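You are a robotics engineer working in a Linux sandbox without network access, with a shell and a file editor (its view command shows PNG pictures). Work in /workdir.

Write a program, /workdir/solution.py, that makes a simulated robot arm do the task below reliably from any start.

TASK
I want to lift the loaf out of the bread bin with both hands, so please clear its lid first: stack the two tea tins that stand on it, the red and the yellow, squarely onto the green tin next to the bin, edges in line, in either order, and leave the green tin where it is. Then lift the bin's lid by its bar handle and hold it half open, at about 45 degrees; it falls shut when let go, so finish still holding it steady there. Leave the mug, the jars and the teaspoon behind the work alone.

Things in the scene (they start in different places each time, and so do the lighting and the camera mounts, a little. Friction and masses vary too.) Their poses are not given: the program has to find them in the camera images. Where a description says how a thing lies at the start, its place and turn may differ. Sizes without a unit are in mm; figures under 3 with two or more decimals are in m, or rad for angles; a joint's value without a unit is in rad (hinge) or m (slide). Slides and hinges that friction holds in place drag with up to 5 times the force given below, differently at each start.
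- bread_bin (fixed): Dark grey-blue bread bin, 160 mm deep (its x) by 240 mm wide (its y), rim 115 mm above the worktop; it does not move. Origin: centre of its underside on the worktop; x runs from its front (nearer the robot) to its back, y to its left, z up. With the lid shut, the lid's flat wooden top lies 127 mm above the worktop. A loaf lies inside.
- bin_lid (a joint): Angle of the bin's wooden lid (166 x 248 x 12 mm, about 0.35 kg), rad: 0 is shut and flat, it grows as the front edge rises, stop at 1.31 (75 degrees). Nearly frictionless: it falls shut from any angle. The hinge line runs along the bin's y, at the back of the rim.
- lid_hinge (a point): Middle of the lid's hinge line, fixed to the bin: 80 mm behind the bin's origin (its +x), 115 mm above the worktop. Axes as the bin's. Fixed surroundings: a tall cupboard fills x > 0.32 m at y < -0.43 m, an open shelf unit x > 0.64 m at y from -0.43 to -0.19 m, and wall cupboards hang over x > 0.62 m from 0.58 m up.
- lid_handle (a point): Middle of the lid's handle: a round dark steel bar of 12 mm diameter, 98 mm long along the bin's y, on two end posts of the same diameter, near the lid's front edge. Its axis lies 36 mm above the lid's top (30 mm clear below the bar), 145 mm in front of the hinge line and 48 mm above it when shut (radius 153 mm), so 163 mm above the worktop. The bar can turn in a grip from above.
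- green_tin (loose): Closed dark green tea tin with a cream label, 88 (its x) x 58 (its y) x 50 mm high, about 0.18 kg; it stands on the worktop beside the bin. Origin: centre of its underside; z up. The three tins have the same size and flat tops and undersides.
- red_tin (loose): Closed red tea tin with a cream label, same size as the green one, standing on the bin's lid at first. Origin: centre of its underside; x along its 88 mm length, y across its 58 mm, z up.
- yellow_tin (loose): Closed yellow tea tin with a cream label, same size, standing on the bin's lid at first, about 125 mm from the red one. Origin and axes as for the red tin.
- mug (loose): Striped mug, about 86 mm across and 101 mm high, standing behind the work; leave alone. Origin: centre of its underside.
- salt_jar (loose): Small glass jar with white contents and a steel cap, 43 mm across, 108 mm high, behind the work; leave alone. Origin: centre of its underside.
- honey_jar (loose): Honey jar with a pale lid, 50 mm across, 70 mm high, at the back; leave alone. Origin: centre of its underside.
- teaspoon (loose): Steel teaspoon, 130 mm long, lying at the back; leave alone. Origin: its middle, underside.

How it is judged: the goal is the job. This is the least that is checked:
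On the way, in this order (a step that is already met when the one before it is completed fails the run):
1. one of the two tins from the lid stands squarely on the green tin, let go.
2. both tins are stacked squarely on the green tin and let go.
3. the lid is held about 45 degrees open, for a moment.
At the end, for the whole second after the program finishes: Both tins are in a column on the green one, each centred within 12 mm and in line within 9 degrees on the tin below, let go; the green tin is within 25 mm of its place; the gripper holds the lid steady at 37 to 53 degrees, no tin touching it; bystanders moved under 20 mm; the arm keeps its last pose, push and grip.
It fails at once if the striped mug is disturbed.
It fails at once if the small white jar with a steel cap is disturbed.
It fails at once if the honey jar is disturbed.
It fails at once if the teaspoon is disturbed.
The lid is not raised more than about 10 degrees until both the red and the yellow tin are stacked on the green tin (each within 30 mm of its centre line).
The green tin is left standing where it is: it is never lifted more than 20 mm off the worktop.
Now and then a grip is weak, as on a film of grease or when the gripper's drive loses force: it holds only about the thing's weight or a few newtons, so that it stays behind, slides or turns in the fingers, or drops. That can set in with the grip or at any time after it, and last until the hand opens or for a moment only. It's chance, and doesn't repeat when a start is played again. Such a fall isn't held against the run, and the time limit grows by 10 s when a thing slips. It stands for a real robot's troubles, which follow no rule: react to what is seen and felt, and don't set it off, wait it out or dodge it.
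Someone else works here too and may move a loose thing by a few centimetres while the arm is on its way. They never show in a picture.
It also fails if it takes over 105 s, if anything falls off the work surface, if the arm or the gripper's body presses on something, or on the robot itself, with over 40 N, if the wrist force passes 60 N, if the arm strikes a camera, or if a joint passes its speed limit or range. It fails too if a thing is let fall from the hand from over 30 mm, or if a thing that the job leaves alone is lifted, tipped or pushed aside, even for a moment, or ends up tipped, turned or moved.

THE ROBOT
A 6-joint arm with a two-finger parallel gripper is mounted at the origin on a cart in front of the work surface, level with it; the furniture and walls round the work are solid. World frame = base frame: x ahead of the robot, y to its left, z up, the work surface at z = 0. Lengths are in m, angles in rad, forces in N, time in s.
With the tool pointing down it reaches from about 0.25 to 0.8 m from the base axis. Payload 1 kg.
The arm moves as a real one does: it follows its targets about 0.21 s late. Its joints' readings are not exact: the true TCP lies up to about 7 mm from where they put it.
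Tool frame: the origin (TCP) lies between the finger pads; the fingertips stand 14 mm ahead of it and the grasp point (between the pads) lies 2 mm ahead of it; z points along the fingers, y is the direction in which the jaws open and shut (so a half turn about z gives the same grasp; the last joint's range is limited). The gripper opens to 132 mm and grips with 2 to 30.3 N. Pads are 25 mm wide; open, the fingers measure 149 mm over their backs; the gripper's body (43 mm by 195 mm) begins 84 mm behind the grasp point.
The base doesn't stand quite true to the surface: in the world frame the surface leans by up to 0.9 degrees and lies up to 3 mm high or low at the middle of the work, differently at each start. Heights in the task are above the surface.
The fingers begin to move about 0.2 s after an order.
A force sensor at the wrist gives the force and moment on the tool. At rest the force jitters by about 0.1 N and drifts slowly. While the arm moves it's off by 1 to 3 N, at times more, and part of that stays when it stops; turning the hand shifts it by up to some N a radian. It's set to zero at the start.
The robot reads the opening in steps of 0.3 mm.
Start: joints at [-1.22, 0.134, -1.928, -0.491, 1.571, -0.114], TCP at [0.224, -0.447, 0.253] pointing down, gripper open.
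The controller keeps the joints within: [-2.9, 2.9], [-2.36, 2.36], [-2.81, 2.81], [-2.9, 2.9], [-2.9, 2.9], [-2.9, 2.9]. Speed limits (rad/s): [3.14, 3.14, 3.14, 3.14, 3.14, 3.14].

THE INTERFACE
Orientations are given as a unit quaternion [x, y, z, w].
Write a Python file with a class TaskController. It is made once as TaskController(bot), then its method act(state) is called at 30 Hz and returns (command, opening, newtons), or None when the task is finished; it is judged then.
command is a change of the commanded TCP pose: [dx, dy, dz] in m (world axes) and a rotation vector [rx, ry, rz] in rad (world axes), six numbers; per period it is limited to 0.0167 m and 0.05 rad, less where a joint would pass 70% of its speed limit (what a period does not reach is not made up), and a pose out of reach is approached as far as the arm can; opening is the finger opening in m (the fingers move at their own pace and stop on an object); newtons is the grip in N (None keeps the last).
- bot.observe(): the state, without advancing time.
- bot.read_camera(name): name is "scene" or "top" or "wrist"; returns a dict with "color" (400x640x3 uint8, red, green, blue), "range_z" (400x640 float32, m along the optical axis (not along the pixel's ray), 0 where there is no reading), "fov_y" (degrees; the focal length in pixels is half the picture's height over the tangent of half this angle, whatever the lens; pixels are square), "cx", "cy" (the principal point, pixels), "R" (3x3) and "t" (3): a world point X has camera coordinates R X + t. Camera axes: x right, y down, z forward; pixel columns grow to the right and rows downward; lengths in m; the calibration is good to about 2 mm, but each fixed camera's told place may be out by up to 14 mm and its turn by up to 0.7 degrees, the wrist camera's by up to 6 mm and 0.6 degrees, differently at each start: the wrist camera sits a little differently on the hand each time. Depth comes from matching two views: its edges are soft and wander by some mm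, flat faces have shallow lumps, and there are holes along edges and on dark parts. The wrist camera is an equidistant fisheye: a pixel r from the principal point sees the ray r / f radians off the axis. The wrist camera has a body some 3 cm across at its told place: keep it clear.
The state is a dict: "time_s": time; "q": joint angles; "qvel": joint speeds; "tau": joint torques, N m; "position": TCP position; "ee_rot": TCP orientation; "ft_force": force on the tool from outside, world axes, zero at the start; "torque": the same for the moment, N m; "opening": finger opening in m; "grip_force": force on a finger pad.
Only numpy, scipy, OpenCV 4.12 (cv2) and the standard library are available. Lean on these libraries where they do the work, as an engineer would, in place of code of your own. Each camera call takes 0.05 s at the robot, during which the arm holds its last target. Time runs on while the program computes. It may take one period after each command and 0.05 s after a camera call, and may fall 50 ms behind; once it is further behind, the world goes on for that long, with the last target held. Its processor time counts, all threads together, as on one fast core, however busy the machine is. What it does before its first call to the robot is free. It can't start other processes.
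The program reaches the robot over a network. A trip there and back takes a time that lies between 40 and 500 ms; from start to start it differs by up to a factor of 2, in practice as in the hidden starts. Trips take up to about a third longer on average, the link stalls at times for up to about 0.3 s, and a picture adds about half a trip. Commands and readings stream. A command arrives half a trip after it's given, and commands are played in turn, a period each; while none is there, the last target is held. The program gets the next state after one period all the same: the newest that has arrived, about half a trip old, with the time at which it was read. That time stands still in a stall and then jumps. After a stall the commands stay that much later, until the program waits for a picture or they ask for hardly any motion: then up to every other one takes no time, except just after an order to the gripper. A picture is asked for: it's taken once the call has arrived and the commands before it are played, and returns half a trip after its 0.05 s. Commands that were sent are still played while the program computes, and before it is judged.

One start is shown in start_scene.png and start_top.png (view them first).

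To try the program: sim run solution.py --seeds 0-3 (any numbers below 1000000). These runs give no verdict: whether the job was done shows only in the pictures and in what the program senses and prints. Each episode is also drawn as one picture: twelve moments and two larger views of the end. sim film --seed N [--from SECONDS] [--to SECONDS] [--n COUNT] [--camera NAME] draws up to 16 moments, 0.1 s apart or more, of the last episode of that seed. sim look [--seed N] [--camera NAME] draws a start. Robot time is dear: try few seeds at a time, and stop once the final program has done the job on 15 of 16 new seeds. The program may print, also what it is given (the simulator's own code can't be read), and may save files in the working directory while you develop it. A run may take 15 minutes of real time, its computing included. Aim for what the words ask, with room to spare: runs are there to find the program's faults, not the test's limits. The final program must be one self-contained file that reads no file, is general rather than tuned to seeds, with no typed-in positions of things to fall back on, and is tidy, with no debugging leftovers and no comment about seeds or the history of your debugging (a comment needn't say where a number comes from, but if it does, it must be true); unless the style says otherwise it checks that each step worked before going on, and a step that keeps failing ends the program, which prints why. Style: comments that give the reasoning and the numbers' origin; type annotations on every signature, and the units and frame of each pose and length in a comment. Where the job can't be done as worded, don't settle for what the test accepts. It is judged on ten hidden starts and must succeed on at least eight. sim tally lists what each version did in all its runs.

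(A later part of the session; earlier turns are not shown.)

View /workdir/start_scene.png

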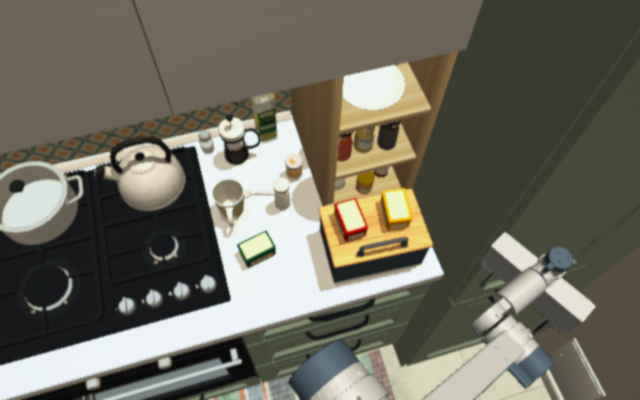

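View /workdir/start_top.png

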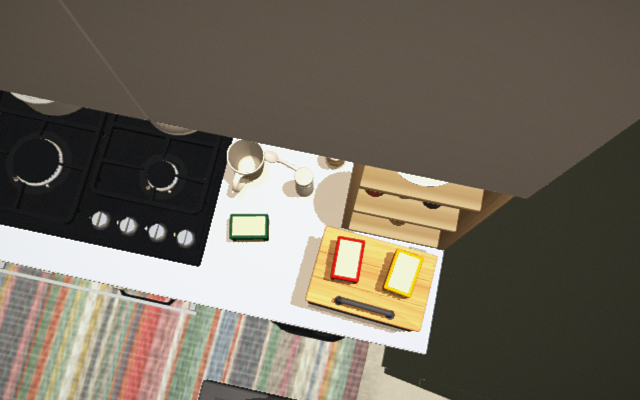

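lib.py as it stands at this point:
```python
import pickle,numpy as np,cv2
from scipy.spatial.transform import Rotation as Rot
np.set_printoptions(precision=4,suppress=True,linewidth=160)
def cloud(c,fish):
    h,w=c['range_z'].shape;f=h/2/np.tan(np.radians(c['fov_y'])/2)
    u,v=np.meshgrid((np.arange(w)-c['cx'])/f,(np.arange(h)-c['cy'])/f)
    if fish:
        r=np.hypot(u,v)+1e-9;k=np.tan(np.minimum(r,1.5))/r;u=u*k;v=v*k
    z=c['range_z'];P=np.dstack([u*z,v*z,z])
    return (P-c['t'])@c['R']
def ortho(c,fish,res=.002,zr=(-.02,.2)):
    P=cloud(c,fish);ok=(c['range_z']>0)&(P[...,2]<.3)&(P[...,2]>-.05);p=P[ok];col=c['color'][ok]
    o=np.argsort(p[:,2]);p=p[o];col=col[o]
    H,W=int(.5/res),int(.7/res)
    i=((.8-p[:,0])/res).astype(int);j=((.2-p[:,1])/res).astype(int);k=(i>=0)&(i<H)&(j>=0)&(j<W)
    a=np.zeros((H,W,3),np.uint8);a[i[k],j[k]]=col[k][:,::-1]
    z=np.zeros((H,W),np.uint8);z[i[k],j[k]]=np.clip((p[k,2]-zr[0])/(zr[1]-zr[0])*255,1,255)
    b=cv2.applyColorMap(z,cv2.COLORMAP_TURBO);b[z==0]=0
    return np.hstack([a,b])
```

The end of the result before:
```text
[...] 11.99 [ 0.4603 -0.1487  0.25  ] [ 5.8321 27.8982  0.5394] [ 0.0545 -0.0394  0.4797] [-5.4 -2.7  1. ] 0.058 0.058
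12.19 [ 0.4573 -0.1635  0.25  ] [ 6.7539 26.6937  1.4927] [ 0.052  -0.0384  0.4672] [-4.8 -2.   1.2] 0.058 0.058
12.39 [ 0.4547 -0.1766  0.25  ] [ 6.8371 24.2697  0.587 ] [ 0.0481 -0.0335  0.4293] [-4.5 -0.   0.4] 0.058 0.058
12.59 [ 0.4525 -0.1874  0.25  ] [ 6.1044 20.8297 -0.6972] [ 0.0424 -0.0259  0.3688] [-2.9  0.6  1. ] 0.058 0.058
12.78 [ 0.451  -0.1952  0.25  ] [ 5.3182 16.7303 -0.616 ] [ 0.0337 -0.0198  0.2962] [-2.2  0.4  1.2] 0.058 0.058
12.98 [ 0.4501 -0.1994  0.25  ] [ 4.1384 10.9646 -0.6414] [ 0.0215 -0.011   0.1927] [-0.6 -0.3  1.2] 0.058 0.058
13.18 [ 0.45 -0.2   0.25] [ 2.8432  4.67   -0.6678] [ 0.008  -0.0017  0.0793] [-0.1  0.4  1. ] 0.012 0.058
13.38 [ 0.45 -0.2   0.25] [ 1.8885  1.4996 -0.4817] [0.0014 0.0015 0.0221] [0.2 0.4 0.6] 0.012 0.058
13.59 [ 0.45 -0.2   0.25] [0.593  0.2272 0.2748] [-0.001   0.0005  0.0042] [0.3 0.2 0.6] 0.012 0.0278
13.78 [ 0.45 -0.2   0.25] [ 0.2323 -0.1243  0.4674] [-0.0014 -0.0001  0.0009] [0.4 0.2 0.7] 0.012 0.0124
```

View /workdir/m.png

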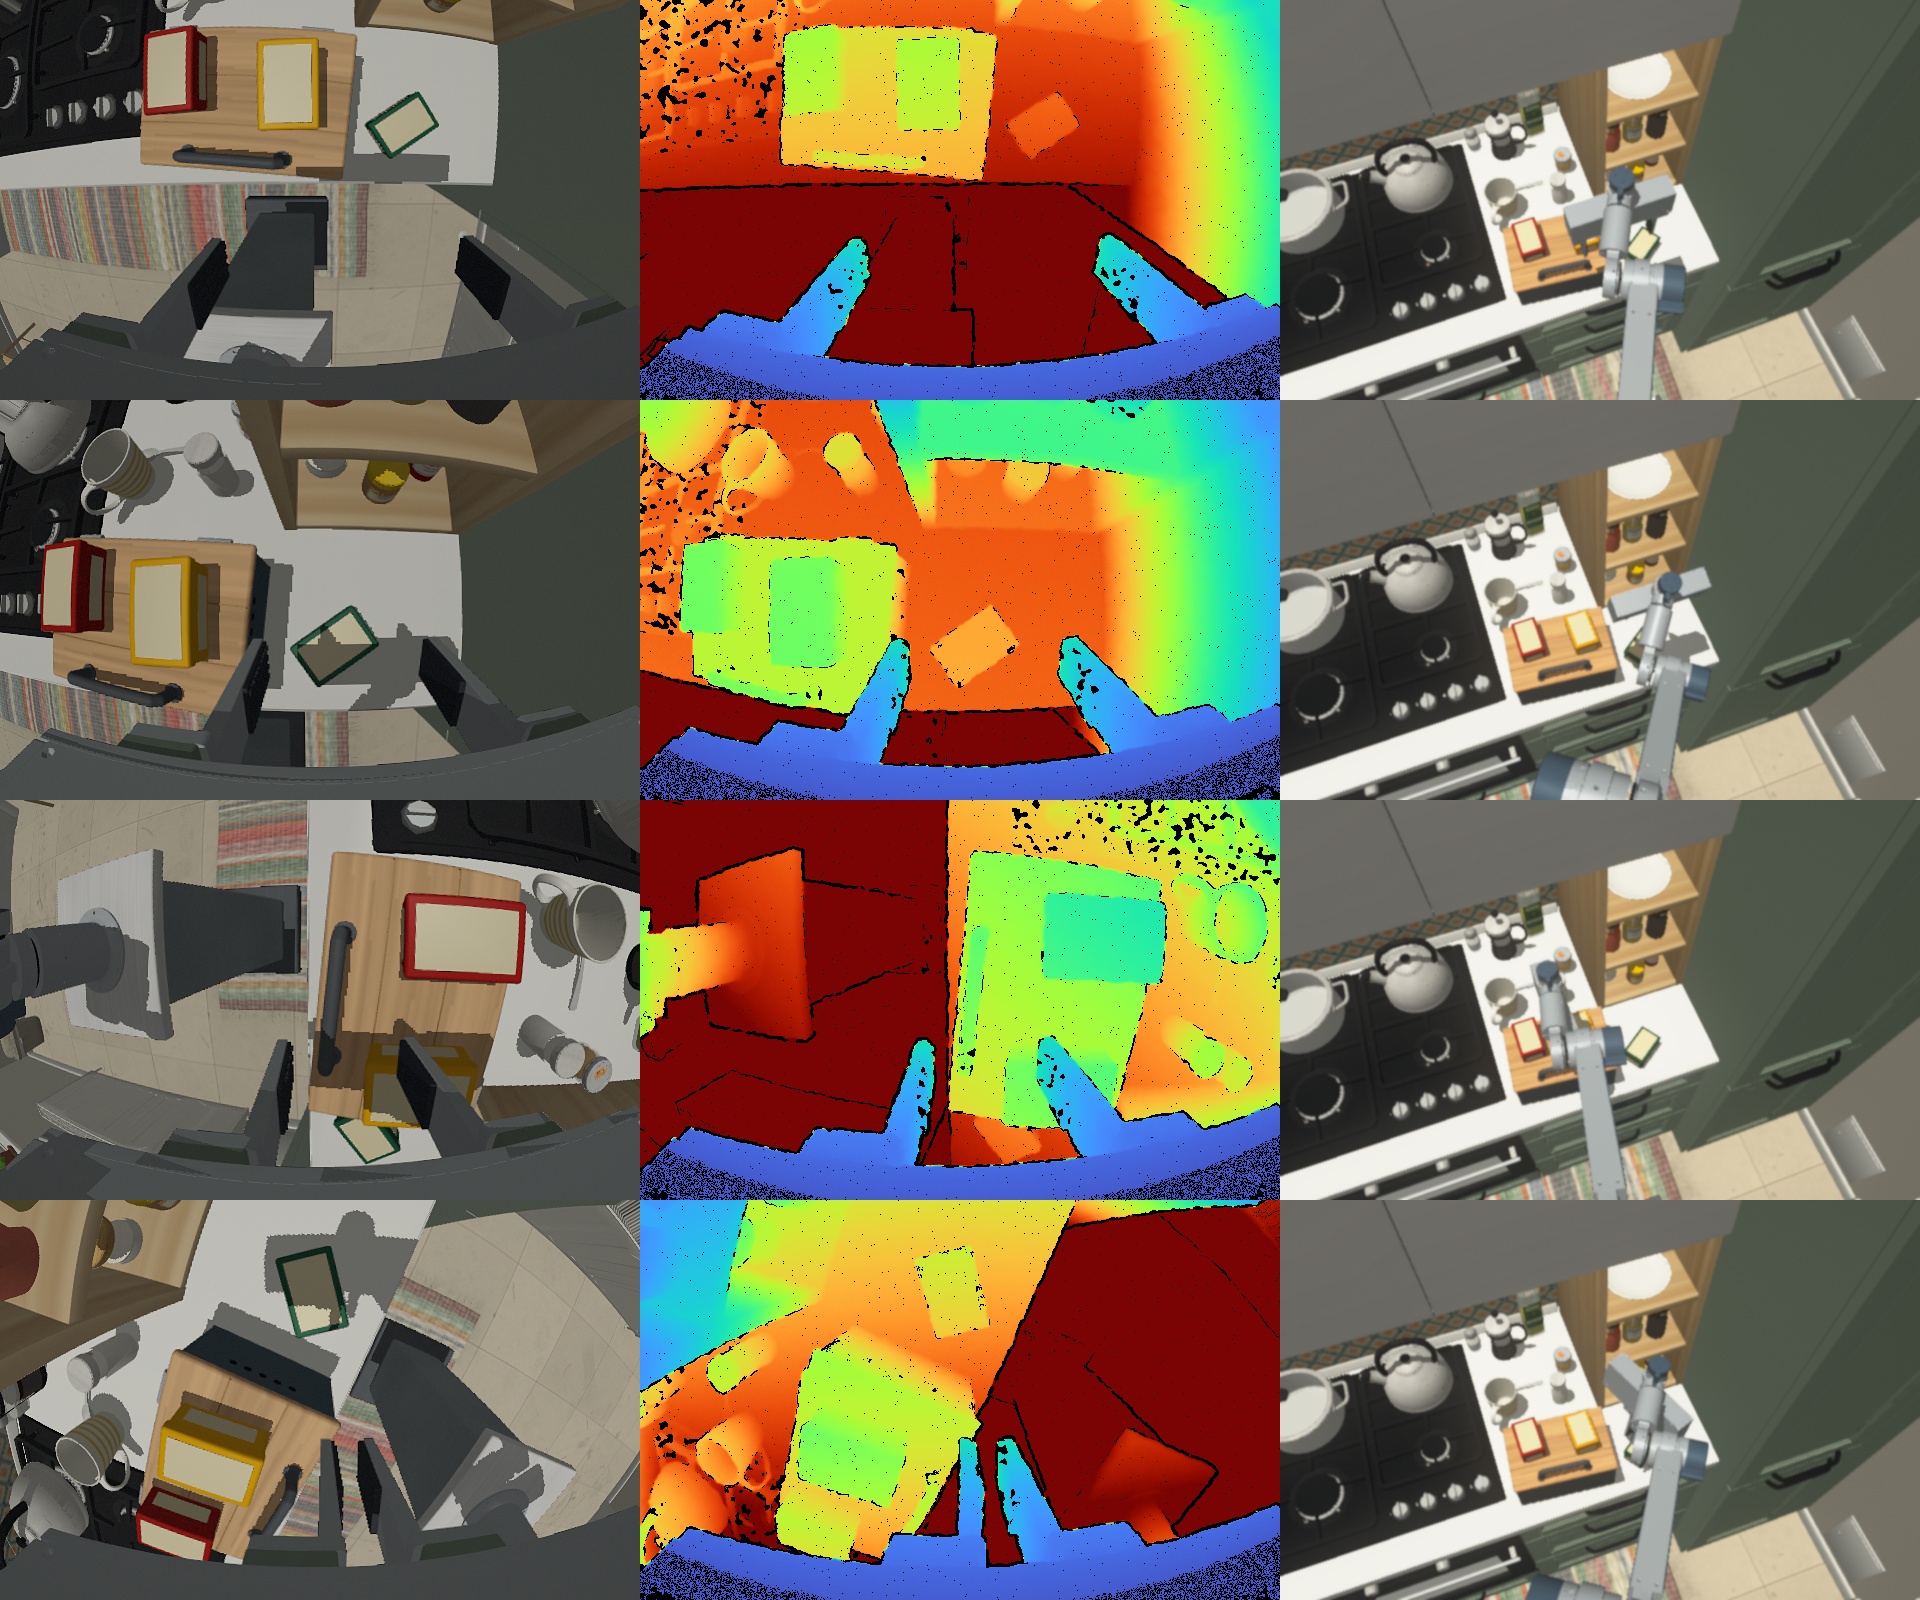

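```bash
cd /workdir; cat > kin.py <<'E'
from lib import *
from scipy.optimize import least_squares
log,pics=pickle.load(open('d/p1_0.pkl','rb'))
Q=np.array([l[0]['q'] for l in log]);P=np.array([l[0]['position'] for l in log]);RR=Rot.from_quat([l[0]['ee_rot'] for l in log])
print(Q[::40])
ry=lambda a:Rot.from_euler('y',a);rz=lambda a:Rot.from_euler('z',a);rx=lambda a:Rot.from_euler('x',a)
import itertools
for s5 in (1,-1):
    ph=Q[:,1]-Q[:,2]+Q[:,3]-np.pi/2
    M=rz(Q[:,0])*ry(ph)*rx(s5*(Q[:,4]-np.pi/2))*rx(np.pi)*rz(Q[:,5])
    print(s5,(M*RR.inv()).magnitude().max())
    if (M*RR.inv()).magnitude().max()<.02:
        Rs=[Rot.identity(len(Q)),rz(Q[:,0]),rz(Q[:,0])*ry(Q[:,1]),rz(Q[:,0])*ry(Q[:,1]-Q[:,2]),rz(Q[:,0])*ry(ph),M]
        cols=[(0,2),(1,0),(1,1),(2,0),(2,2),(3,0),(3,2),(4,0),(4,2),(5,0),(5,1),(5,2)]
        A=np.stack([Rs[i].as_matrix()[:,:,j].ravel() for i,j in cols],1)
        x,*_=np.linalg.lstsq(A,P.ravel(),rcond=None);print(list(zip(cols,x.round(4))),np.abs(A@x-P.ravel()).max())
import matplotlib;matplotlib.use('Agg')
E
python3 kin.py
```

```text
[[-1.2198  0.1345 -1.9283 -0.4906  1.5708 -0.1138]
 [-1.0712 -0.2661 -2.1406 -0.3081  1.5708  0.0299]
 [-0.4974 -0.1207 -1.9381 -0.248   1.5708 -0.4379]
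 [-0.5204 -0.012  -1.9496 -0.4543  1.6196 -0.5235]
 [-0.6291  0.2401 -1.973  -0.8882  1.7463 -0.6073]
 [-0.4041  0.1647 -1.8808 -0.4195  1.6569 -1.3762]
 [-0.2057  0.1703 -1.8035 -0.2069  1.5318 -1.7717]
 [-0.3331  0.1877 -1.7632 -0.1309  1.5868 -0.9672]
 [-0.56    0.1804 -1.8039 -0.232   1.6816  0.4737]]
1 6.985919036946575e-16
[((0, 2), np.float64(0.2508)), ((1, 0), np.float64(0.0)), ((1, 1), np.float64(0.0568)), ((2, 0), np.float64(0.0)), ((2, 2), np.float64(0.3629)), ((3, 0), np.float64(0.0)), ((3, 2), np.float64(0.3313)), ((4, 0), np.float64(0.1562)), ((4, 2), np.float64(-0.0)), ((5, 0), np.float64(0.0)), ((5, 1), np.float64(0.0)), ((5, 2), np.float64(0.2016))] 9.43689570931383e-16
-1 0.351795705042506
Traceback (most recent call last):
  File "/workdir/kin.py", line 17, in <module>
    import matplotlib;matplotlib.use('Agg')
    ^^^^^^^^^^^^^^^^^
ModuleNotFoundError: No module named 'matplotlib'
```

```bash
cd /workdir; cat > shape.py <<'E'
from lib import *
log,pics=pickle.load(open('d/p1_0.pkl','rb'))
ry=lambda a:Rot.from_euler('y',a);rz=lambda a:Rot.from_euler('z',a)
def plot(P,C,a,b,lim,s=1500):
    im=np.full((int((lim[3]-lim[2])*s),int((lim[1]-lim[0])*s),3),255,np.uint8)
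    for g in np.arange(-1,1,.02):
        c=(0,0,255) if abs(g)<1e-6 else (150,150,150) if abs(g*10-round(g*10))<1e-6 else (225,225,225)
        cv2.line(im,(int((g-lim[0])*s),0),(int((g-lim[0])*s),9999),c);cv2.line(im,(0,int((g-lim[2])*s)),(9999,int((g-lim[2])*s)),c)
    for p,c in zip(P,C): cv2.circle(im,(int((p[a]-lim[0])*s),int((p[b]-lim[2])*s)),1,c,-1)
    return im
rows=[]
for k,d in enumerate(pics[1:]):
    st=d['st'];q=st['q'];R=Rot.from_quat(st['ee_rot']).as_matrix();W=st['position']-.2016*R[:,2]
    L=(rz(q[0])*ry(q[1]-q[2]+q[3]-np.pi/2)).as_matrix()
    Ps=[];Cs=[]
    for n,col in(('top',(200,0,0)),('scene',(0,150,0))):
        P=cloud(d[n],0)[d[n]['range_z']>0];P=P[(P[:,2]>.28)&(P[:,0]<.62)&(P[:,1]>-.41)&(P[:,2]<.8)]
        Ps.append((P-W)@L);Cs+=[col]*len(P)
    Ps=np.vstack(Ps)
    P=cloud(d['wrist'],1)[d['wrist']['range_z']>0];P=(P-st['position'])@R;P=P[(abs(P[:,0])<.06)&(P[:,2]<.03)&(abs(P[:,1])<.15)][::3]
    rows.append(np.hstack([plot(Ps,Cs,0,1,(-.3,.14,-.18,.12),1200),plot(Ps,Cs,0,2,(-.3,.14,-.18,.12),1200),plot(P,[(0,0,0)]*len(P),1,2,(-.12,.12,-.12,.03),2400),plot(P,[(0,0,0)]*len(P),0,2,(-.05,.05,-.12,.03),2400)]))
cv2.imwrite('m.png',np.vstack(rows))
E
python3 shape.py
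```

View /workdir/m.png

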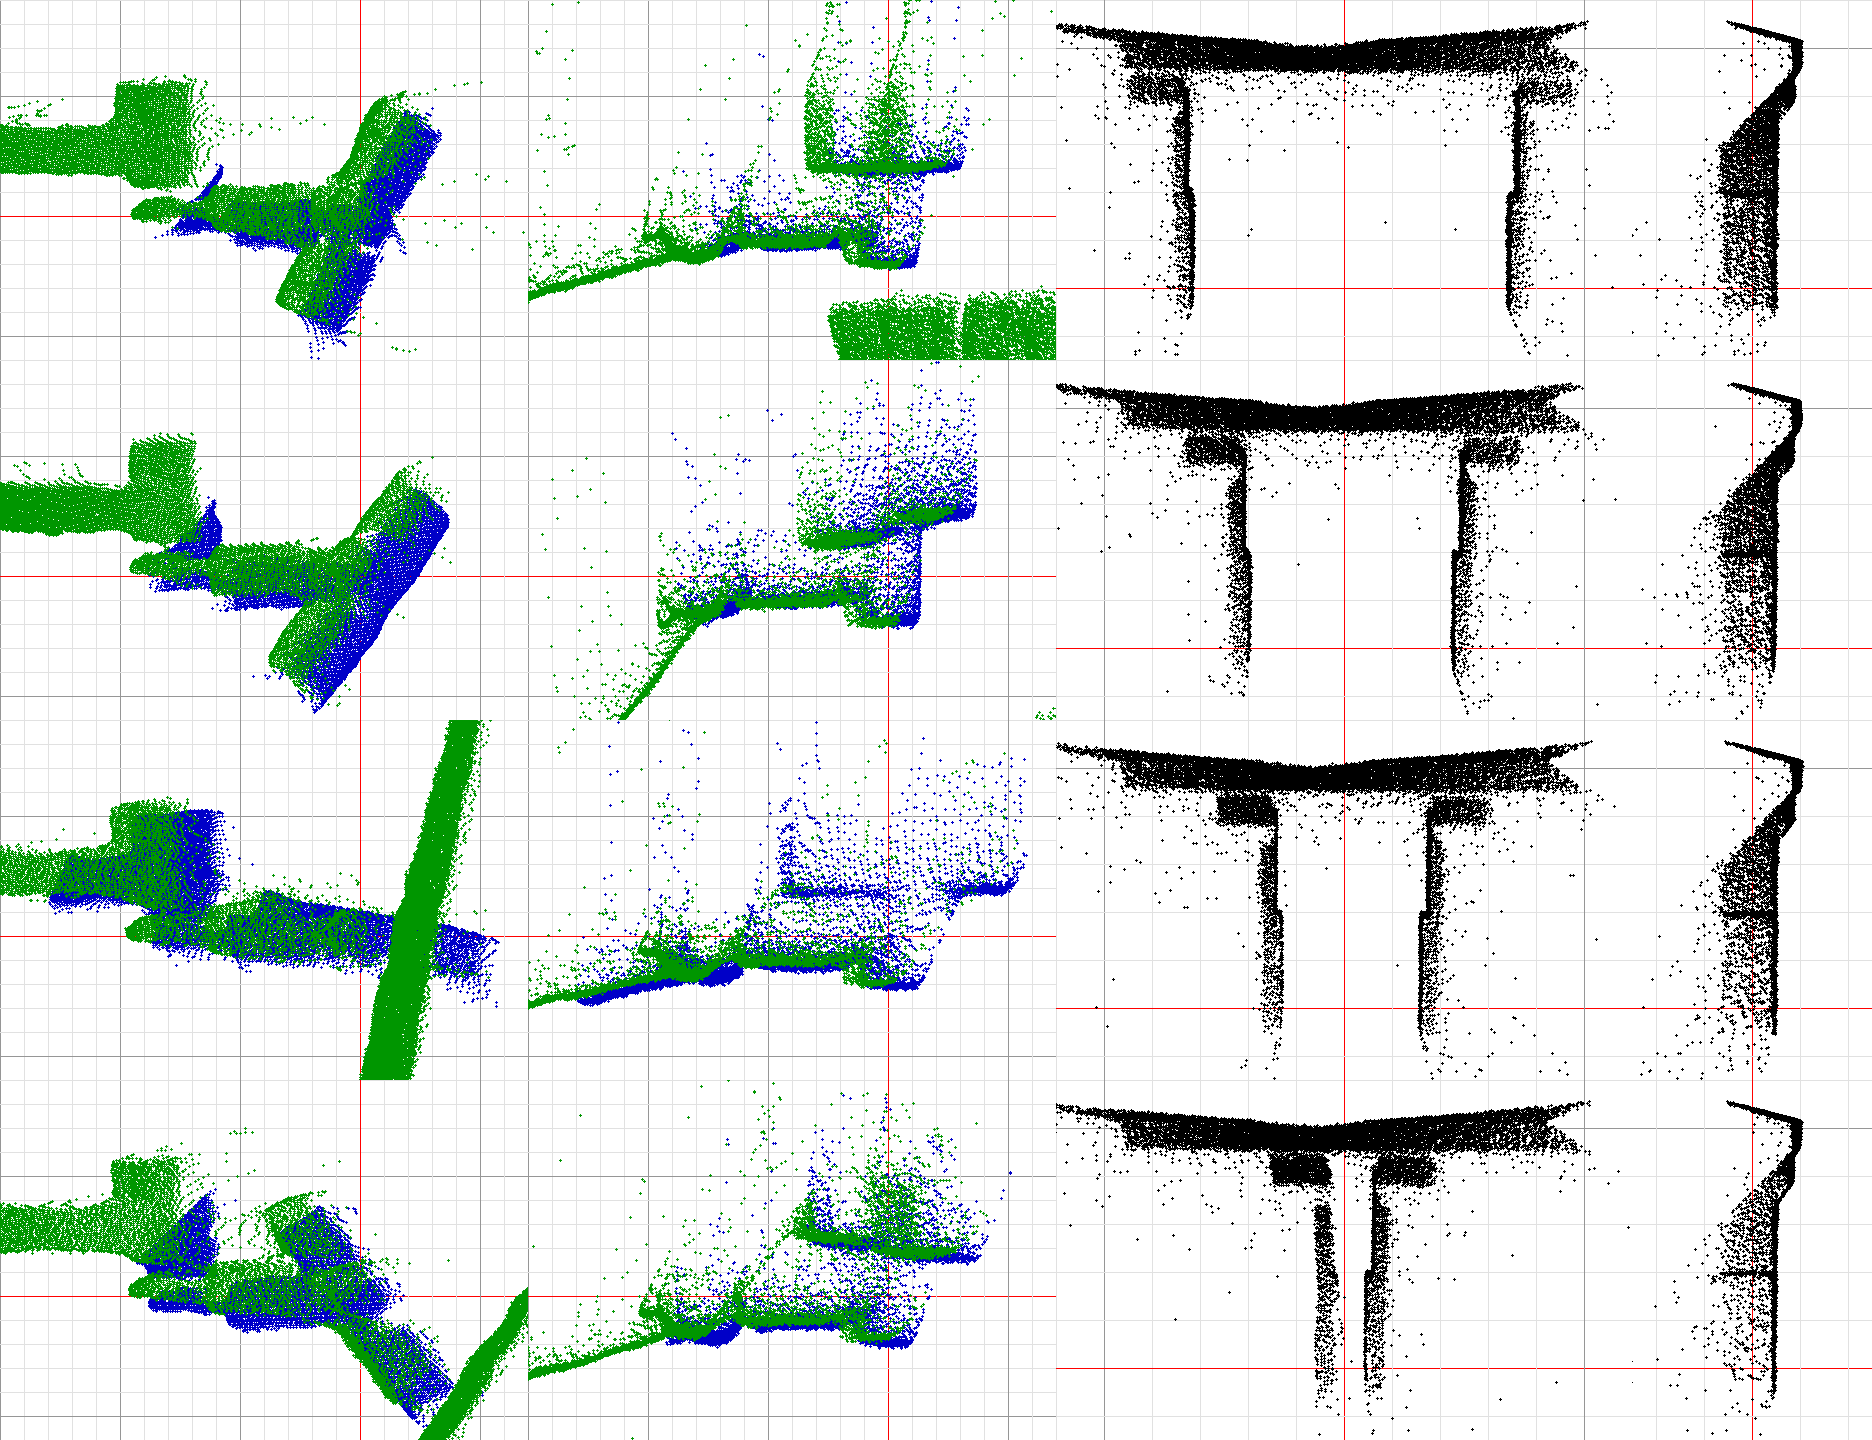

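```bash
cd /workdir; cat > cal.py <<'E'
from lib import *
exec(open('shape.py').read().split('rows=[]')[0].split("ry=")[0])
src=open('shape.py').read();exec(src[src.index('def plot'):src.index('rows=[]')])
ds=[pickle.load(open(f'd/p0_{k}.pkl','rb')) for k in range(6)]+pics[1:]
ims=[]
for d in ds:
    st=d['st'];R=Rot.from_quat(st['ee_rot']).as_matrix();h=st['opening']/2
    P=cloud(d['wrist'],1)[d['wrist']['range_z']>0];P=(P-st['position'])@R
    F=P[(abs(P[:,0])<.025)&(P[:,2]<.03)&(P[:,2]>-.07)&(abs(abs(P[:,1])-h)<.02)]
    pad=F[(F[:,2]>-.03)&(F[:,2]<0)&(abs(F[:,0])<.005)]
    yl,yr=np.median(pad[pad[:,1]<0,1]),np.median(pad[pad[:,1]>0,1]);y0=(yl+yr)/2
    fr=F[(abs(abs(F[:,1]-y0)-h-.0055)<.002)&(F[:,2]>-.06)&(F[:,2]<-.01)]
    x0=np.median(fr[:,0])
    e=F[(abs(F[:,0]-x0)<.003)&(abs(abs(F[:,1]-y0)-h-.004)<.005)]
    b=P[(abs(P[:,1])<.03)&(P[:,2]<-.075)&(P[:,0]>.012)&(P[:,0]<.03)&(P[:,2]>-.1)]
    print(np.array([y0,yr-yl-2*h,x0,np.percentile(e[:,2],99),np.percentile(e[:,2],99.8),np.median(b[:,0]),np.percentile(b[:,2],99)])*1000,len(pad),len(fr))
    ims.append(plot(F,[(0,0,0)]*len(F),0,2,(-.025,.025,-.07,.03),6000))
cv2.imwrite('m.png',np.hstack(ims[:7]))
E
python3 cal.py
```

View /workdir/m.png

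```text
[  1.6751  -0.3588   8.3013  10.3086  13.1415  17.3914 -87.1925] 820 1145
[  1.1907   0.4366  12.281    7.8506  12.5816  22.1674 -86.2231] 835 1703
[ -3.1043  -0.3801  10.4718   9.0909  12.9193  19.8314 -86.1845] 908 1064
[  2.9696   0.2881   9.2187   7.6757  12.9947  18.7164 -88.043 ] 903 1501
[  1.0677   0.3409  13.674   14.2676  18.5641  23.3697 -82.6727] 960 1281
[  2.458    0.9673  16.1772  12.3294  15.6556  25.7271 -82.6146] 836 1517
[  2.8362   0.273    9.1609   7.8729  10.8051  18.8485 -88.7515] 909 1561
[  3.1397  -0.1601   9.4366   7.6165  11.1973  18.6048 -88.3016] 645 1438
[  3.0816  -0.1893   9.5356   8.0692  10.9152  18.81   -79.694 ] 497 1418
[  0.9729   3.9366   8.6505   9.4461  13.1685  18.2503 -76.5187] 221 1914
```

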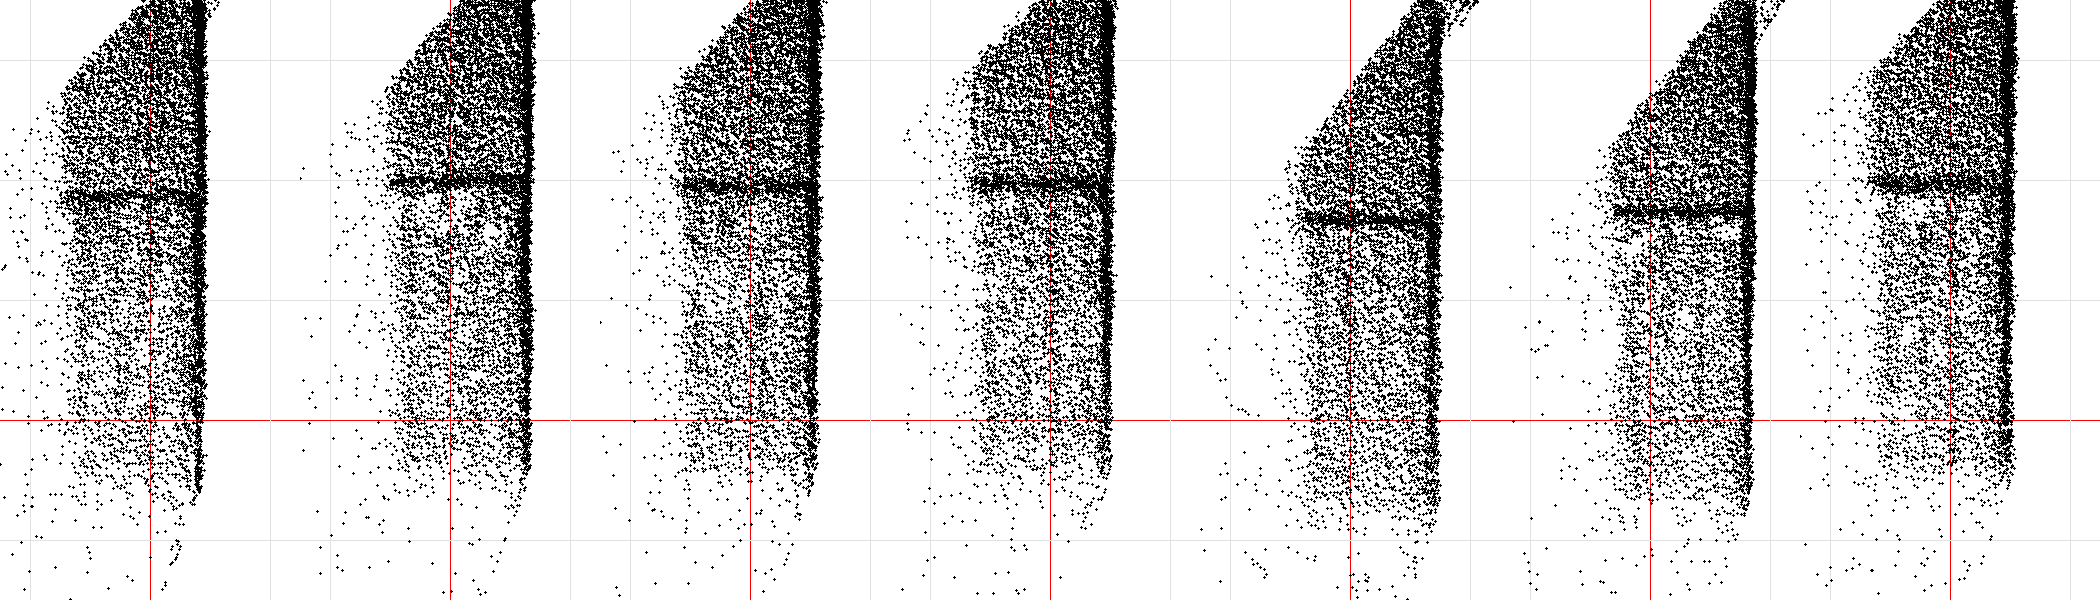

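```bash
cd /workdir; mkdir -p src; cat > src/a.py <<'E'
"""Stack the two tea tins from the bread bin's lid on the green tin, then hold the lid half open.

Conventions: lengths in m, angles in rad, forces in N, times in s. A pose is a 4x4 matrix that
maps a thing's own frame to the world (base) frame, unless a comment names another frame. A tin's
frame sits at the middle of its volume (x along its length, z towards its top); the tool frame
and the bin's frame are those of the task description.

The top camera only says where to look. Everything that is touched is measured with the wrist
camera from close by, in nearly the arm pose that touches it, so the joints' errors cancel.
"""
from dataclasses import dataclass
from functools import lru_cache
from itertools import product
from typing import Any, Generator, Iterable, NamedTuple, Optional

import cv2
import numpy as np
from scipy.ndimage import gaussian_filter1d
from scipy.spatial import cKDTree
from scipy.spatial.transform import Rotation

cv2.setNumThreads(1)  # every thread's time is charged to the robot's clock

Array = np.ndarray
Pose = np.ndarray
Steps = Generator[Array, None, Any]  # a routine that yields one command per period

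PERIOD = 1 / 30
UP = np.array([0.0, 0.0, 1.0])

# Sizes from the task description, each in the thing's own frame.
TIN = np.array([0.088, 0.058, 0.050])
LID = np.array([0.166, 0.248, 0.012])
LID_TOP = 0.127  # above the worktop
HINGE = np.array([0.080, 0.0, 0.115])  # bin frame
BAR = np.array([-0.145, 0.0, 0.048])  # from the hinge, bin axes, lid shut
BAR_WIDTH = 0.012
LID_GOAL = np.radians(45)
MAX_OPENING = 0.132
GRASP_POINT = 0.002  # along tool z

# The arm's links, fitted to logged joint angles and TCP poses.
SHOULDER_HEIGHT, SIDE_OFFSET, UPPER_ARM, FOREARM = 0.2508, 0.0568, 0.3629, 0.3313
WRIST_LINK, TOOL_LENGTH = 0.1562, 0.2016
JOINT_RANGE = np.array([2.9, 2.36, 2.81, 2.9, 2.9, 2.9]) - 0.08  # kept short of the stops

# OpenCV hue (0..180) of each tin's paint: middle and half width.
HUES = {"red": (0, 8), "yellow": (23, 9), "green": (70, 22)}


class Setback(Exception):
    """A step did not work, but may after another look."""


class Failure(Exception):
    """The job cannot go on."""


# ---------------------------------------------------------------------------- geometry

def shift(x: float, y: float, z: float) -> Pose:
    """A pure translation."""
    pose = np.eye(4)
    pose[:3, 3] = x, y, z
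    return pose


def turn(axis: str, angle: float) -> Pose:
    """A pure rotation about the x, y or z axis."""
    return make_pose(Rotation.from_euler(axis, angle).as_matrix(), np.zeros(3))


def make_pose(rotation: Array, position: Array) -> Pose:
    """A pose from a 3x3 rotation and a position."""
    pose = shift(*position)
    pose[:3, :3] = rotation
    return pose


def raised(pose: Pose, height: float) -> Pose:
    """The pose moved along world z."""
    return shift(0, 0, height) @ pose


def to_world(pose: Array, points: Array) -> Array:
    """Points (n, 3) of the pose's frame in its parent frame; a stack of poses gives a stack."""
    return points @ np.swapaxes(pose[..., :3, :3], -1, -2) + pose[..., None, :3, 3]


def to_local(pose: Pose, points: Array) -> Array:
    """Points (..., 3) of the parent frame in the pose's own frame."""
    return (points - pose[:3, 3]) @ pose[:3, :3]


def aligned(pose: Pose, normal: Array) -> Pose:
    """The pose tipped the shortest way so that its z axis is the given normal."""
    tip = Rotation.align_vectors([normal], [pose[:3, 2]])[0]
    return make_pose(tip.as_matrix() @ pose[:3, :3], pose[:3, 3])


def angle_between(a: Array, b: Array) -> float:
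    """Angle between two unit vectors."""
    return float(np.arccos(np.clip(a @ b, -1, 1)))


def misfit(a: Pose, b: Pose) -> tuple[float, float]:
    """Level distance between two upright tins, and their turn apart (a half turn is none)."""
    twist = angle_between(a[:3, 0], b[:3, 0])
    return float(np.linalg.norm(a[:2, 3] - b[:2, 3])), min(twist, np.pi - twist)


def grid(*axes: Iterable[float]) -> Array:
    """All combinations of the given coordinates, one per row."""
    return np.array(list(product(*axes)))


class Box(NamedTuple):
    """A solid block: the pose of its middle and its full size along its own axes."""
    pose: Pose
    size: Array

    @staticmethod
    def spanning(low: Iterable[float], high: Iterable[float]) -> "Box":
        """The axis-aligned block between two corners."""
        low, high = np.array(low), np.array(high)
        return Box(shift(*(low + high) / 2), high - low)

    def moved(self, pose: Pose) -> "Box":
        """This block, given in the pose's frame, in the parent frame."""
        return Box(pose @ self.pose, self.size)

    def distance(self, points: Array) -> Array:
        """Signed distance of points (..., 3) from the block, negative inside."""
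        out = np.abs(to_local(self.pose, points)) - self.size / 2
        deepest = np.maximum(np.maximum(out[..., 0], out[..., 1]), out[..., 2])
        out = np.maximum(out, 0)
        return np.sqrt(np.einsum("...i,...i", out, out)) + np.minimum(deepest, 0)

    def hides(self, eye: Array, points: Array) -> Array:
        """Whether the block cuts the line from the eye to each point (slab test)."""
        start = to_local(self.pose, eye)
        along = to_local(self.pose, points) - start + 1e-12
        a, b = (-self.size / 2 - start) / along, (self.size / 2 - start) / along
        enter, leave = np.minimum(a, b).max(-1), np.maximum(a, b).min(-1)
        return (enter < leave) & (enter < 1) & (leave > 0)


# The fixed surroundings of the task description, world frame.
FURNITURE = [
    Box.spanning((0.32, -1.5, -1.0), (1.5, -0.43, 2.0)),  # tall cupboard
    Box.spanning((0.64, -0.43, -1.0), (1.5, -0.19, 2.0)),  # shelf unit
    Box.spanning((0.62, -1.5, 0.58), (1.5, 1.5, 2.0)),  # wall cupboards
]


def lid_frame(bin_pose: Pose, angle: float) -> Pose:
    """The frame on the hinge that turns with the lid; its axes are the bin's when shut."""
    return bin_pose @ shift(*HINGE) @ turn("y", angle)


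def bin_boxes(bin_pose: Pose, angle: float = 0.0) -> list[Box]:
    """The bin's body, its lid at the given angle and the handle, in this order."""
    lid = lid_frame(bin_pose, angle)
    return [Box.spanning((-0.08, -0.12, 0), (0.08, 0.12, HINGE[2])).moved(bin_pose),
            Box(lid @ shift(-HINGE[0], 0, LID[2] / 2), LID),
            Box.spanning((BAR[0] - 0.006, -0.055, LID[2]),
                         (BAR[0] + 0.006, 0.055, BAR[2] + 0.006)).moved(lid)]


# ---------------------------------------------------------------------------- seeing

@lru_cache(maxsize=None)
def pixel_rays(shape: tuple[int, int], focal: float, cx: float, cy: float, fisheye: bool) -> Array:
    """Each pixel's ray in the camera frame, scaled to z = 1."""
    u, v = np.meshgrid((np.arange(shape[1]) - cx) / focal, (np.arange(shape[0]) - cy) / focal)
    radius = np.hypot(u, v) + 1e-9
    stretch = np.tan(radius) / radius if fisheye else 1.0
    return np.dstack([u * stretch, v * stretch, np.ones(shape)]).astype(np.float32)


class View:
    """One picture as a world-frame point per pixel (NaN where there is no reading)."""

    def __init__(self, frame: dict, fisheye: bool, correction: Optional[Pose] = None) -> None:
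        """`correction` is the camera's true pose in its told frame."""
        depth = frame["range_z"]
        self.camera = make_pose(frame["R"].T, -frame["R"].T @ frame["t"])
        if correction is not None:
            self.camera = self.camera @ correction
        self.colour = frame["color"]
        self.focal = depth.shape[0] / 2 / np.tan(np.radians(frame["fov_y"]) / 2)
        self.centre = np.array([frame["cx"], frame["cy"]])
        rays = pixel_rays(depth.shape, self.focal, frame["cx"], frame["cy"], fisheye)
        self.points = to_world(self.camera.astype(np.float32),
                               rays * np.where(depth > 0, depth, np.nan)[..., None])
        sparse = self.points[::2, ::2].reshape(-1, 3)
        self.cloud = sparse[np.isfinite(sparse[:, 0])]  # (n, 3), a quarter of the pixels

    def pixels(self, local: Array) -> tuple[Array, Array, Array]:
        """Fisheye row and column of camera-frame points, and whether they are in the picture."""
        radius = np.hypot(local[..., 0], local[..., 1]) + 1e-9
        scale = self.focal * np.arctan2(radius, local[..., 2]) / radius
        exact = np.rint(local[..., :2] * scale[..., None] + self.centre).astype(int)
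        clipped = np.clip(exact, 0, np.array(self.points.shape[1::-1]) - 1)
        return clipped[..., 1], clipped[..., 0], (exact == clipped).all(-1)

    def seen_along(self, points: Array) -> Array:
        """What the wrist camera sees in the direction of each world point."""
        row, column, inside = self.pixels(to_local(self.camera, points))
        return np.where(inside[..., None], self.points[row, column], np.nan)

    def painted(self, name: str) -> Array:
        """The points (n, 3) that have this tin's colour."""
        hue, saturation, value = cv2.split(cv2.cvtColor(self.colour, cv2.COLOR_RGB2HSV))
        middle, width = HUES[name]
        least = 45 if name == "green" else 120  # wood and labels are paler than red or yellow paint
        mask = ((np.abs((hue.astype(int) - middle + 90) % 180 - 90) <= width)
                & (saturation > least) & (value > 15) & np.isfinite(self.points[..., 0]))
        return self.points[mask]


def commonest(values: Array, low: float, high: float, blur: float) -> float:
    """The densest value between two bounds, to 0.25 mm."""
    counts, edges = np.histogram(values, np.arange(low, high, 0.00025))
    return float(edges[gaussian_filter1d(counts.astype(float), blur / 0.00025).argmax()] + 0.000125)


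def densest(points: Array, radius: float) -> Array:
    """The points within the radius of the spot where they lie thickest."""
    sample = points[::len(points) // 400 + 1]
    spot = sample[cKDTree(sample).query_ball_point(sample, radius, return_length=True).argmax()]
    return points[np.linalg.norm(points - spot, axis=1) < radius]


def fit_plane(points: Array, expected: Array, spread: float) -> Optional[tuple[Array, Array]]:
    """Middle and normal of the best-supported plane within `spread` of the expected normal."""
    if len(points) < 60:
        return None
    points = points[::len(points) // 1500 + 1]
    a, b, c = points[np.random.default_rng(0).integers(len(points), size=(3, 200))]
    normals = np.cross(b - a, c - a)
    normals /= np.linalg.norm(normals, axis=1, keepdims=True) + 1e-12
    close = np.abs(points @ normals.T - (a * normals).sum(1)) < 0.002
    support = close.sum(0) * (np.abs(normals @ expected) > np.cos(spread))
    if support.max() < 40:
        return None
    inliers = points[close[:, support.argmax()]]
    middle = inliers.mean(0)
    normal = np.linalg.svd(inliers - middle, full_matrices=False)[2][2]
    return middle, normal * np.sign(normal @ expected)


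def camera_offset(view: View, tool: Pose, opening: float) -> Optional[Array]:
    """How far (tool frame) the wrist camera really sits from its told place.

    The open fingers are the reference: the pads' faces lie evenly about y = 0, the fingers' sides
    at x = 12.5 mm (half a pad), and the pads' upper ends, a ledge that shows as a dense line in
    the depth, at z = -37 mm (the mean over several camera mounts).
    """
    points = to_local(tool, view.points.reshape(-1, 3))
    x, y, z = points[(np.abs(points[:, 0]) < 0.025) & (np.abs(points[:, 2] + 0.03) < 0.03)
                     & (np.abs(np.abs(points[:, 1]) - opening / 2) < 0.02)].T
    pad = (z > -0.028) & (np.abs(x) < 0.005)
    if min((pad & (y > 0)).sum(), (pad & (y < 0)).sum()) < 30:
        return None
    middle = (np.median(y[pad & (y > 0)]) + np.median(y[pad & (y < 0)])) / 2
    side = np.median(x[np.abs(np.abs(y - middle) - opening / 2 - 0.0055) < 0.002])
    ledge = commonest(z[x < side - 0.003], -0.046, -0.028, 0.0007)
    return np.array([0.0125 - side, -middle, -0.037 - ledge])


class Face(NamedTuple):
    """A fitted rectangle: its middle's pose (z outward) and the shares of it that the camera
    saw lying in its plane and saw through."""
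    pose: Pose
    seen: float
    clash: float


def face_evidence(view: View, plane: Pose, half: int, cell: float) -> Array:
    """A map of the plane: +1 where a surface lies in it, -1 where the camera sees past it, and 0
    where it is hidden or unread, so that fingers or a carried tin do not bias a fit."""
    steps = np.arange(-half, half + 1) * cell
    x, y = np.meshgrid(steps, steps)
    seen = view.seen_along(to_world(plane, np.dstack([x, y, np.zeros_like(x)])))
    height = (seen - plane[:3, 3]) @ plane[:3, 2]
    band = 0.005  # covers the depth's lumps and the worktop's lean
    return (np.abs(height) <= band).astype(np.float32) - (height < -band)


def match_rectangle(view: View, guess: Pose, size: Array, reach: float, turns: Array) -> Face:
    """Slide (by up to `reach`) and turn a rectangle in the guess's plane to suit the evidence."""
    cell = 0.001 if size[0] < 0.1 else 0.002
    span = int(reach / cell)
    half = int(np.hypot(*size) / 2 / cell) + span + 2
    evidence = face_evidence(view, guess, half, cell)
    kernel = np.rint(size / cell).astype(int)
    window = slice(half - span, half + span + 1)
    turned = [cv2.warpAffine(evidence, cv2.getRotationMatrix2D((half, half), np.degrees(a), 1),
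                             evidence.shape) for a in turns]
    scores = np.array([cv2.blur(image, tuple(kernel))[window, window] for image in turned])
    angle, y, x = np.meshgrid(turns, *[np.arange(-span, span + 1) * cell] * 2, indexing="ij")
    scores -= 4 * (x ** 2 + y ** 2)  # where the picture leaves it open, stay near the guess
    best = np.unravel_index(scores.argmax(), scores.shape)
    # The mean over the peak's top resolves less than a cell, and centres a flat peak.
    weights = np.maximum(scores - scores[best] + 0.015, 0) * (np.abs(angle - angle[best]) < 0.12)
    angle, x, y = (np.average(v, weights=weights) for v in (angle, x, y))
    even = (1 - kernel % 2) * cell / 2  # an even kernel is anchored half a cell off its middle
    top, left = np.array(best[1:]) + half - span - kernel[::-1] // 2
    inner = turned[best[0]][top + 3:top + kernel[1] - 3, left + 3:left + kernel[0] - 3]
    return Face(guess @ turn("z", angle) @ shift(x - even[0], y - even[1], 0),
                float((inner > 0.5).mean()), float((inner < -0.5).mean()))


def fit_face(view: View, guess: Pose, size: Array, reach: float, swing: float) -> Face:
    """Find a rectangular face parallel to the guess, within `reach` of it along the face, 15 mm
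    across it and `swing` of its turn: coarsely first, then finely."""
    face = Face(guess, 0.0, 0.0)
    for reach, turns in ((reach, np.arange(-swing, swing, 0.07)), (0.007, np.linspace(-0.1, 0.1, 15))):
        local = to_local(face.pose, view.cloud)
        over = (np.abs(local[:, :2]) < size / 2 + reach - 0.01).all(1) & (np.abs(local[:, 2]) < 0.015)
        if over.sum() < 20:
            return Face(guess, 0.0, 0.0)
        plane = face.pose @ shift(0, 0, commonest(local[over, 2], -0.015, 0.015, 0.001))
        face = match_rectangle(view, plane, size, reach, turns)
    return face


def upper_face(tin: Pose) -> tuple[Pose, Array]:
    """The tin's face that looks most nearly up: its pose in the tin's frame, and its size."""
    axis = int(np.abs(tin[2, :3]).argmax())
    others = [i for i in range(3) if i != axis]
    z, x = np.eye(3)[axis] * np.sign(tin[2, axis]), np.eye(3)[others[0]]
    return make_pose(np.column_stack([x, np.cross(z, x), z]), z * TIN[axis] / 2), TIN[others]


def fit_tin(view: View, guess: Pose, reach: float = 0.05, swing: float = 0.7,
            least_seen: float = 0.5) -> Optional[Pose]:
    """The pose of a tin that rests about as guessed, or None if the picture shows none there."""
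    offset, size = upper_face(guess)
    face = fit_face(view, guess @ offset, size, reach, swing)
    if face.seen < least_seen or face.clash > 0.04:
        return None
    return face.pose @ np.linalg.inv(offset)


def fit_bin(view: View, guess: Pose, reach: float, swing: float) -> Optional[Pose]:
    """The bin's pose from the outline of its shut lid, or None if that is not seen."""
    face = fit_face(view, guess @ shift(0, 0, LID_TOP), LID[:2], reach, swing)
    return face.pose @ shift(0, 0, -LID_TOP) if face.seen > 0.35 and face.clash < 0.04 else None
E
cat > t1.py <<'E'
exec(open('src/a.py').read())
import pickle,time
np.set_printoptions(precision=4,suppress=True,linewidth=160)
log,pics=pickle.load(open('d/p1_0.pkl','rb'))
tool=lambda st:make_pose(Rotation.from_quat(st['ee_rot']).as_matrix(),st['position'])
for k in range(6):
    d=pickle.load(open(f'd/p0_{k}.pkl','rb'));print(camera_offset(View(d['wrist'],True),tool(d['st']),d['st']['opening']))
d=pics[1];T=tool(d['st']);v=View(d['wrist'],True);o=camera_offset(v,T,d['st']['opening']);print(o)
corr=shift(*(v.camera[:3,:3].T@T[:3,:3]@o))
yaw=lambda p:None if p is None else np.r_[p[:3,3]*1000,np.degrees(np.arctan2(p[1,0],p[0,0]))].round(1)
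for d in pics[1:]:
    t=time.process_time();v=View(d['wrist'],True,corr);t1=time.process_time()
    b=fit_bin(v,shift(.52,-.05,0),.04,.8);t2=time.process_time()
    print('bin',yaw(b),[yaw(fit_tin(v,shift(*g),.05,1.6)) for g in((.55,.02,.152),(.53,-.1,.152),(.49,-.24,.025))],t1-t,t2-t1,time.process_time()-t2)
    if b is not None:
        p=to_local(b,v.points.reshape(-1,3));p=p[(abs(p[:,1])<.04)&(abs(p[:,0]+.065)<.015)&(p[:,2]>.16)&(p[:,2]<.18)];print(len(p),np.percentile(p[:,0],[5,50,95]),np.percentile(p[:,2],[5,50,95]))
    print([(n,len(v.painted(n)),densest(v.painted(n),.06).mean(0)) for n in HUES])
E
python3 t1.py
```

```text
[ 0.0042 -0.0017  0.0004]
[ 0.0001 -0.0012  0.0029]
[0.002  0.0031 0.0019]
[ 0.0032 -0.003   0.0024]
[-0.0012 -0.0011 -0.0036]
[-0.0037 -0.0024 -0.0021]
[ 0.0033 -0.0028  0.0024]
bin [522.8 -45.7   6.3  -5.5] [array([552.5,  13.3, 159. ,   0.6]), array([ 530. , -107. ,  157.8,    0.6]), array([ 492.2, -251.6,   29.8,  -54.7])] 0.016815567999999947 0.09433738400000014 0.33119602699999984
757 [-0.0694 -0.0644 -0.0604] [0.1631 0.168  0.1696]
[('red', 2176, array([ 0.5502, -0.0005,  0.1762], dtype=float32)), ('yellow', 2697, array([ 0.5273, -0.1119,  0.1779], dtype=float32)), ('green', 1529, array([ 0.4931, -0.2443,  0.0519], dtype=float32))]
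bin [522.1 -47.8   6.5  -5.4] [array([553.3,  11.1, 159. ,   1.1]), array([ 530.1, -108.9,  158.3,    0.8]), array([ 492.5, -252.7,   30.3,  -54.9])] 0.016311207000000216 0.0933922749999998 0.28601357000000016
664 [-0.068  -0.0625 -0.0595] [0.1634 0.1681 0.1698]
[('red', 3044, array([ 0.5509, -0.0076,  0.1715], dtype=float32)), ('yellow', 6238, array([ 0.5325, -0.1231,  0.1726], dtype=float32)), ('green', 1792, array([ 0.4968, -0.2521,  0.0531], dtype=float32))]
bin [522.8 -47.2   6.5  -5.9] [array([551.9,  16. , 158.3,   0.6]), None, array([ 492.1, -249.2,   31.5,  -55.5])] 0.015892266999999904 0.08061428199999998 0.2991532119999998
1411 [-0.07   -0.0648 -0.0604] [0.1628 0.1681 0.1696]
[('red', 3519, array([0.5444, 0.0184, 0.1814], dtype=float32)), ('yellow', 4142, array([ 0.5289, -0.0816,  0.1674], dtype=float32)), ('green', 1087, array([ 0.4958, -0.2582,  0.0533], dtype=float32))]
bin [522.5 -48.9   6.   -5.6] [array([552.5,   8.8, 159. ,   1.2]), array([ 530. , -110.7,  158.3,    1.6]), array([ 493.7, -254.3,   30. ,  -54.7])] 0.028459411000000046 0.09618301699999998 0.29081286199999967
295 [-0.0689 -0.0627 -0.0596] [0.1622 0.1679 0.1695]
[('red', 4687, array([ 0.6825, -0.2473,  0.2354], dtype=float32)), ('yellow', 5740, array([ 0.5274, -0.1279,  0.1709], dtype=float32)), ('green', 1878, array([ 0.4934, -0.2577,  0.0525], dtype=float32))]
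```

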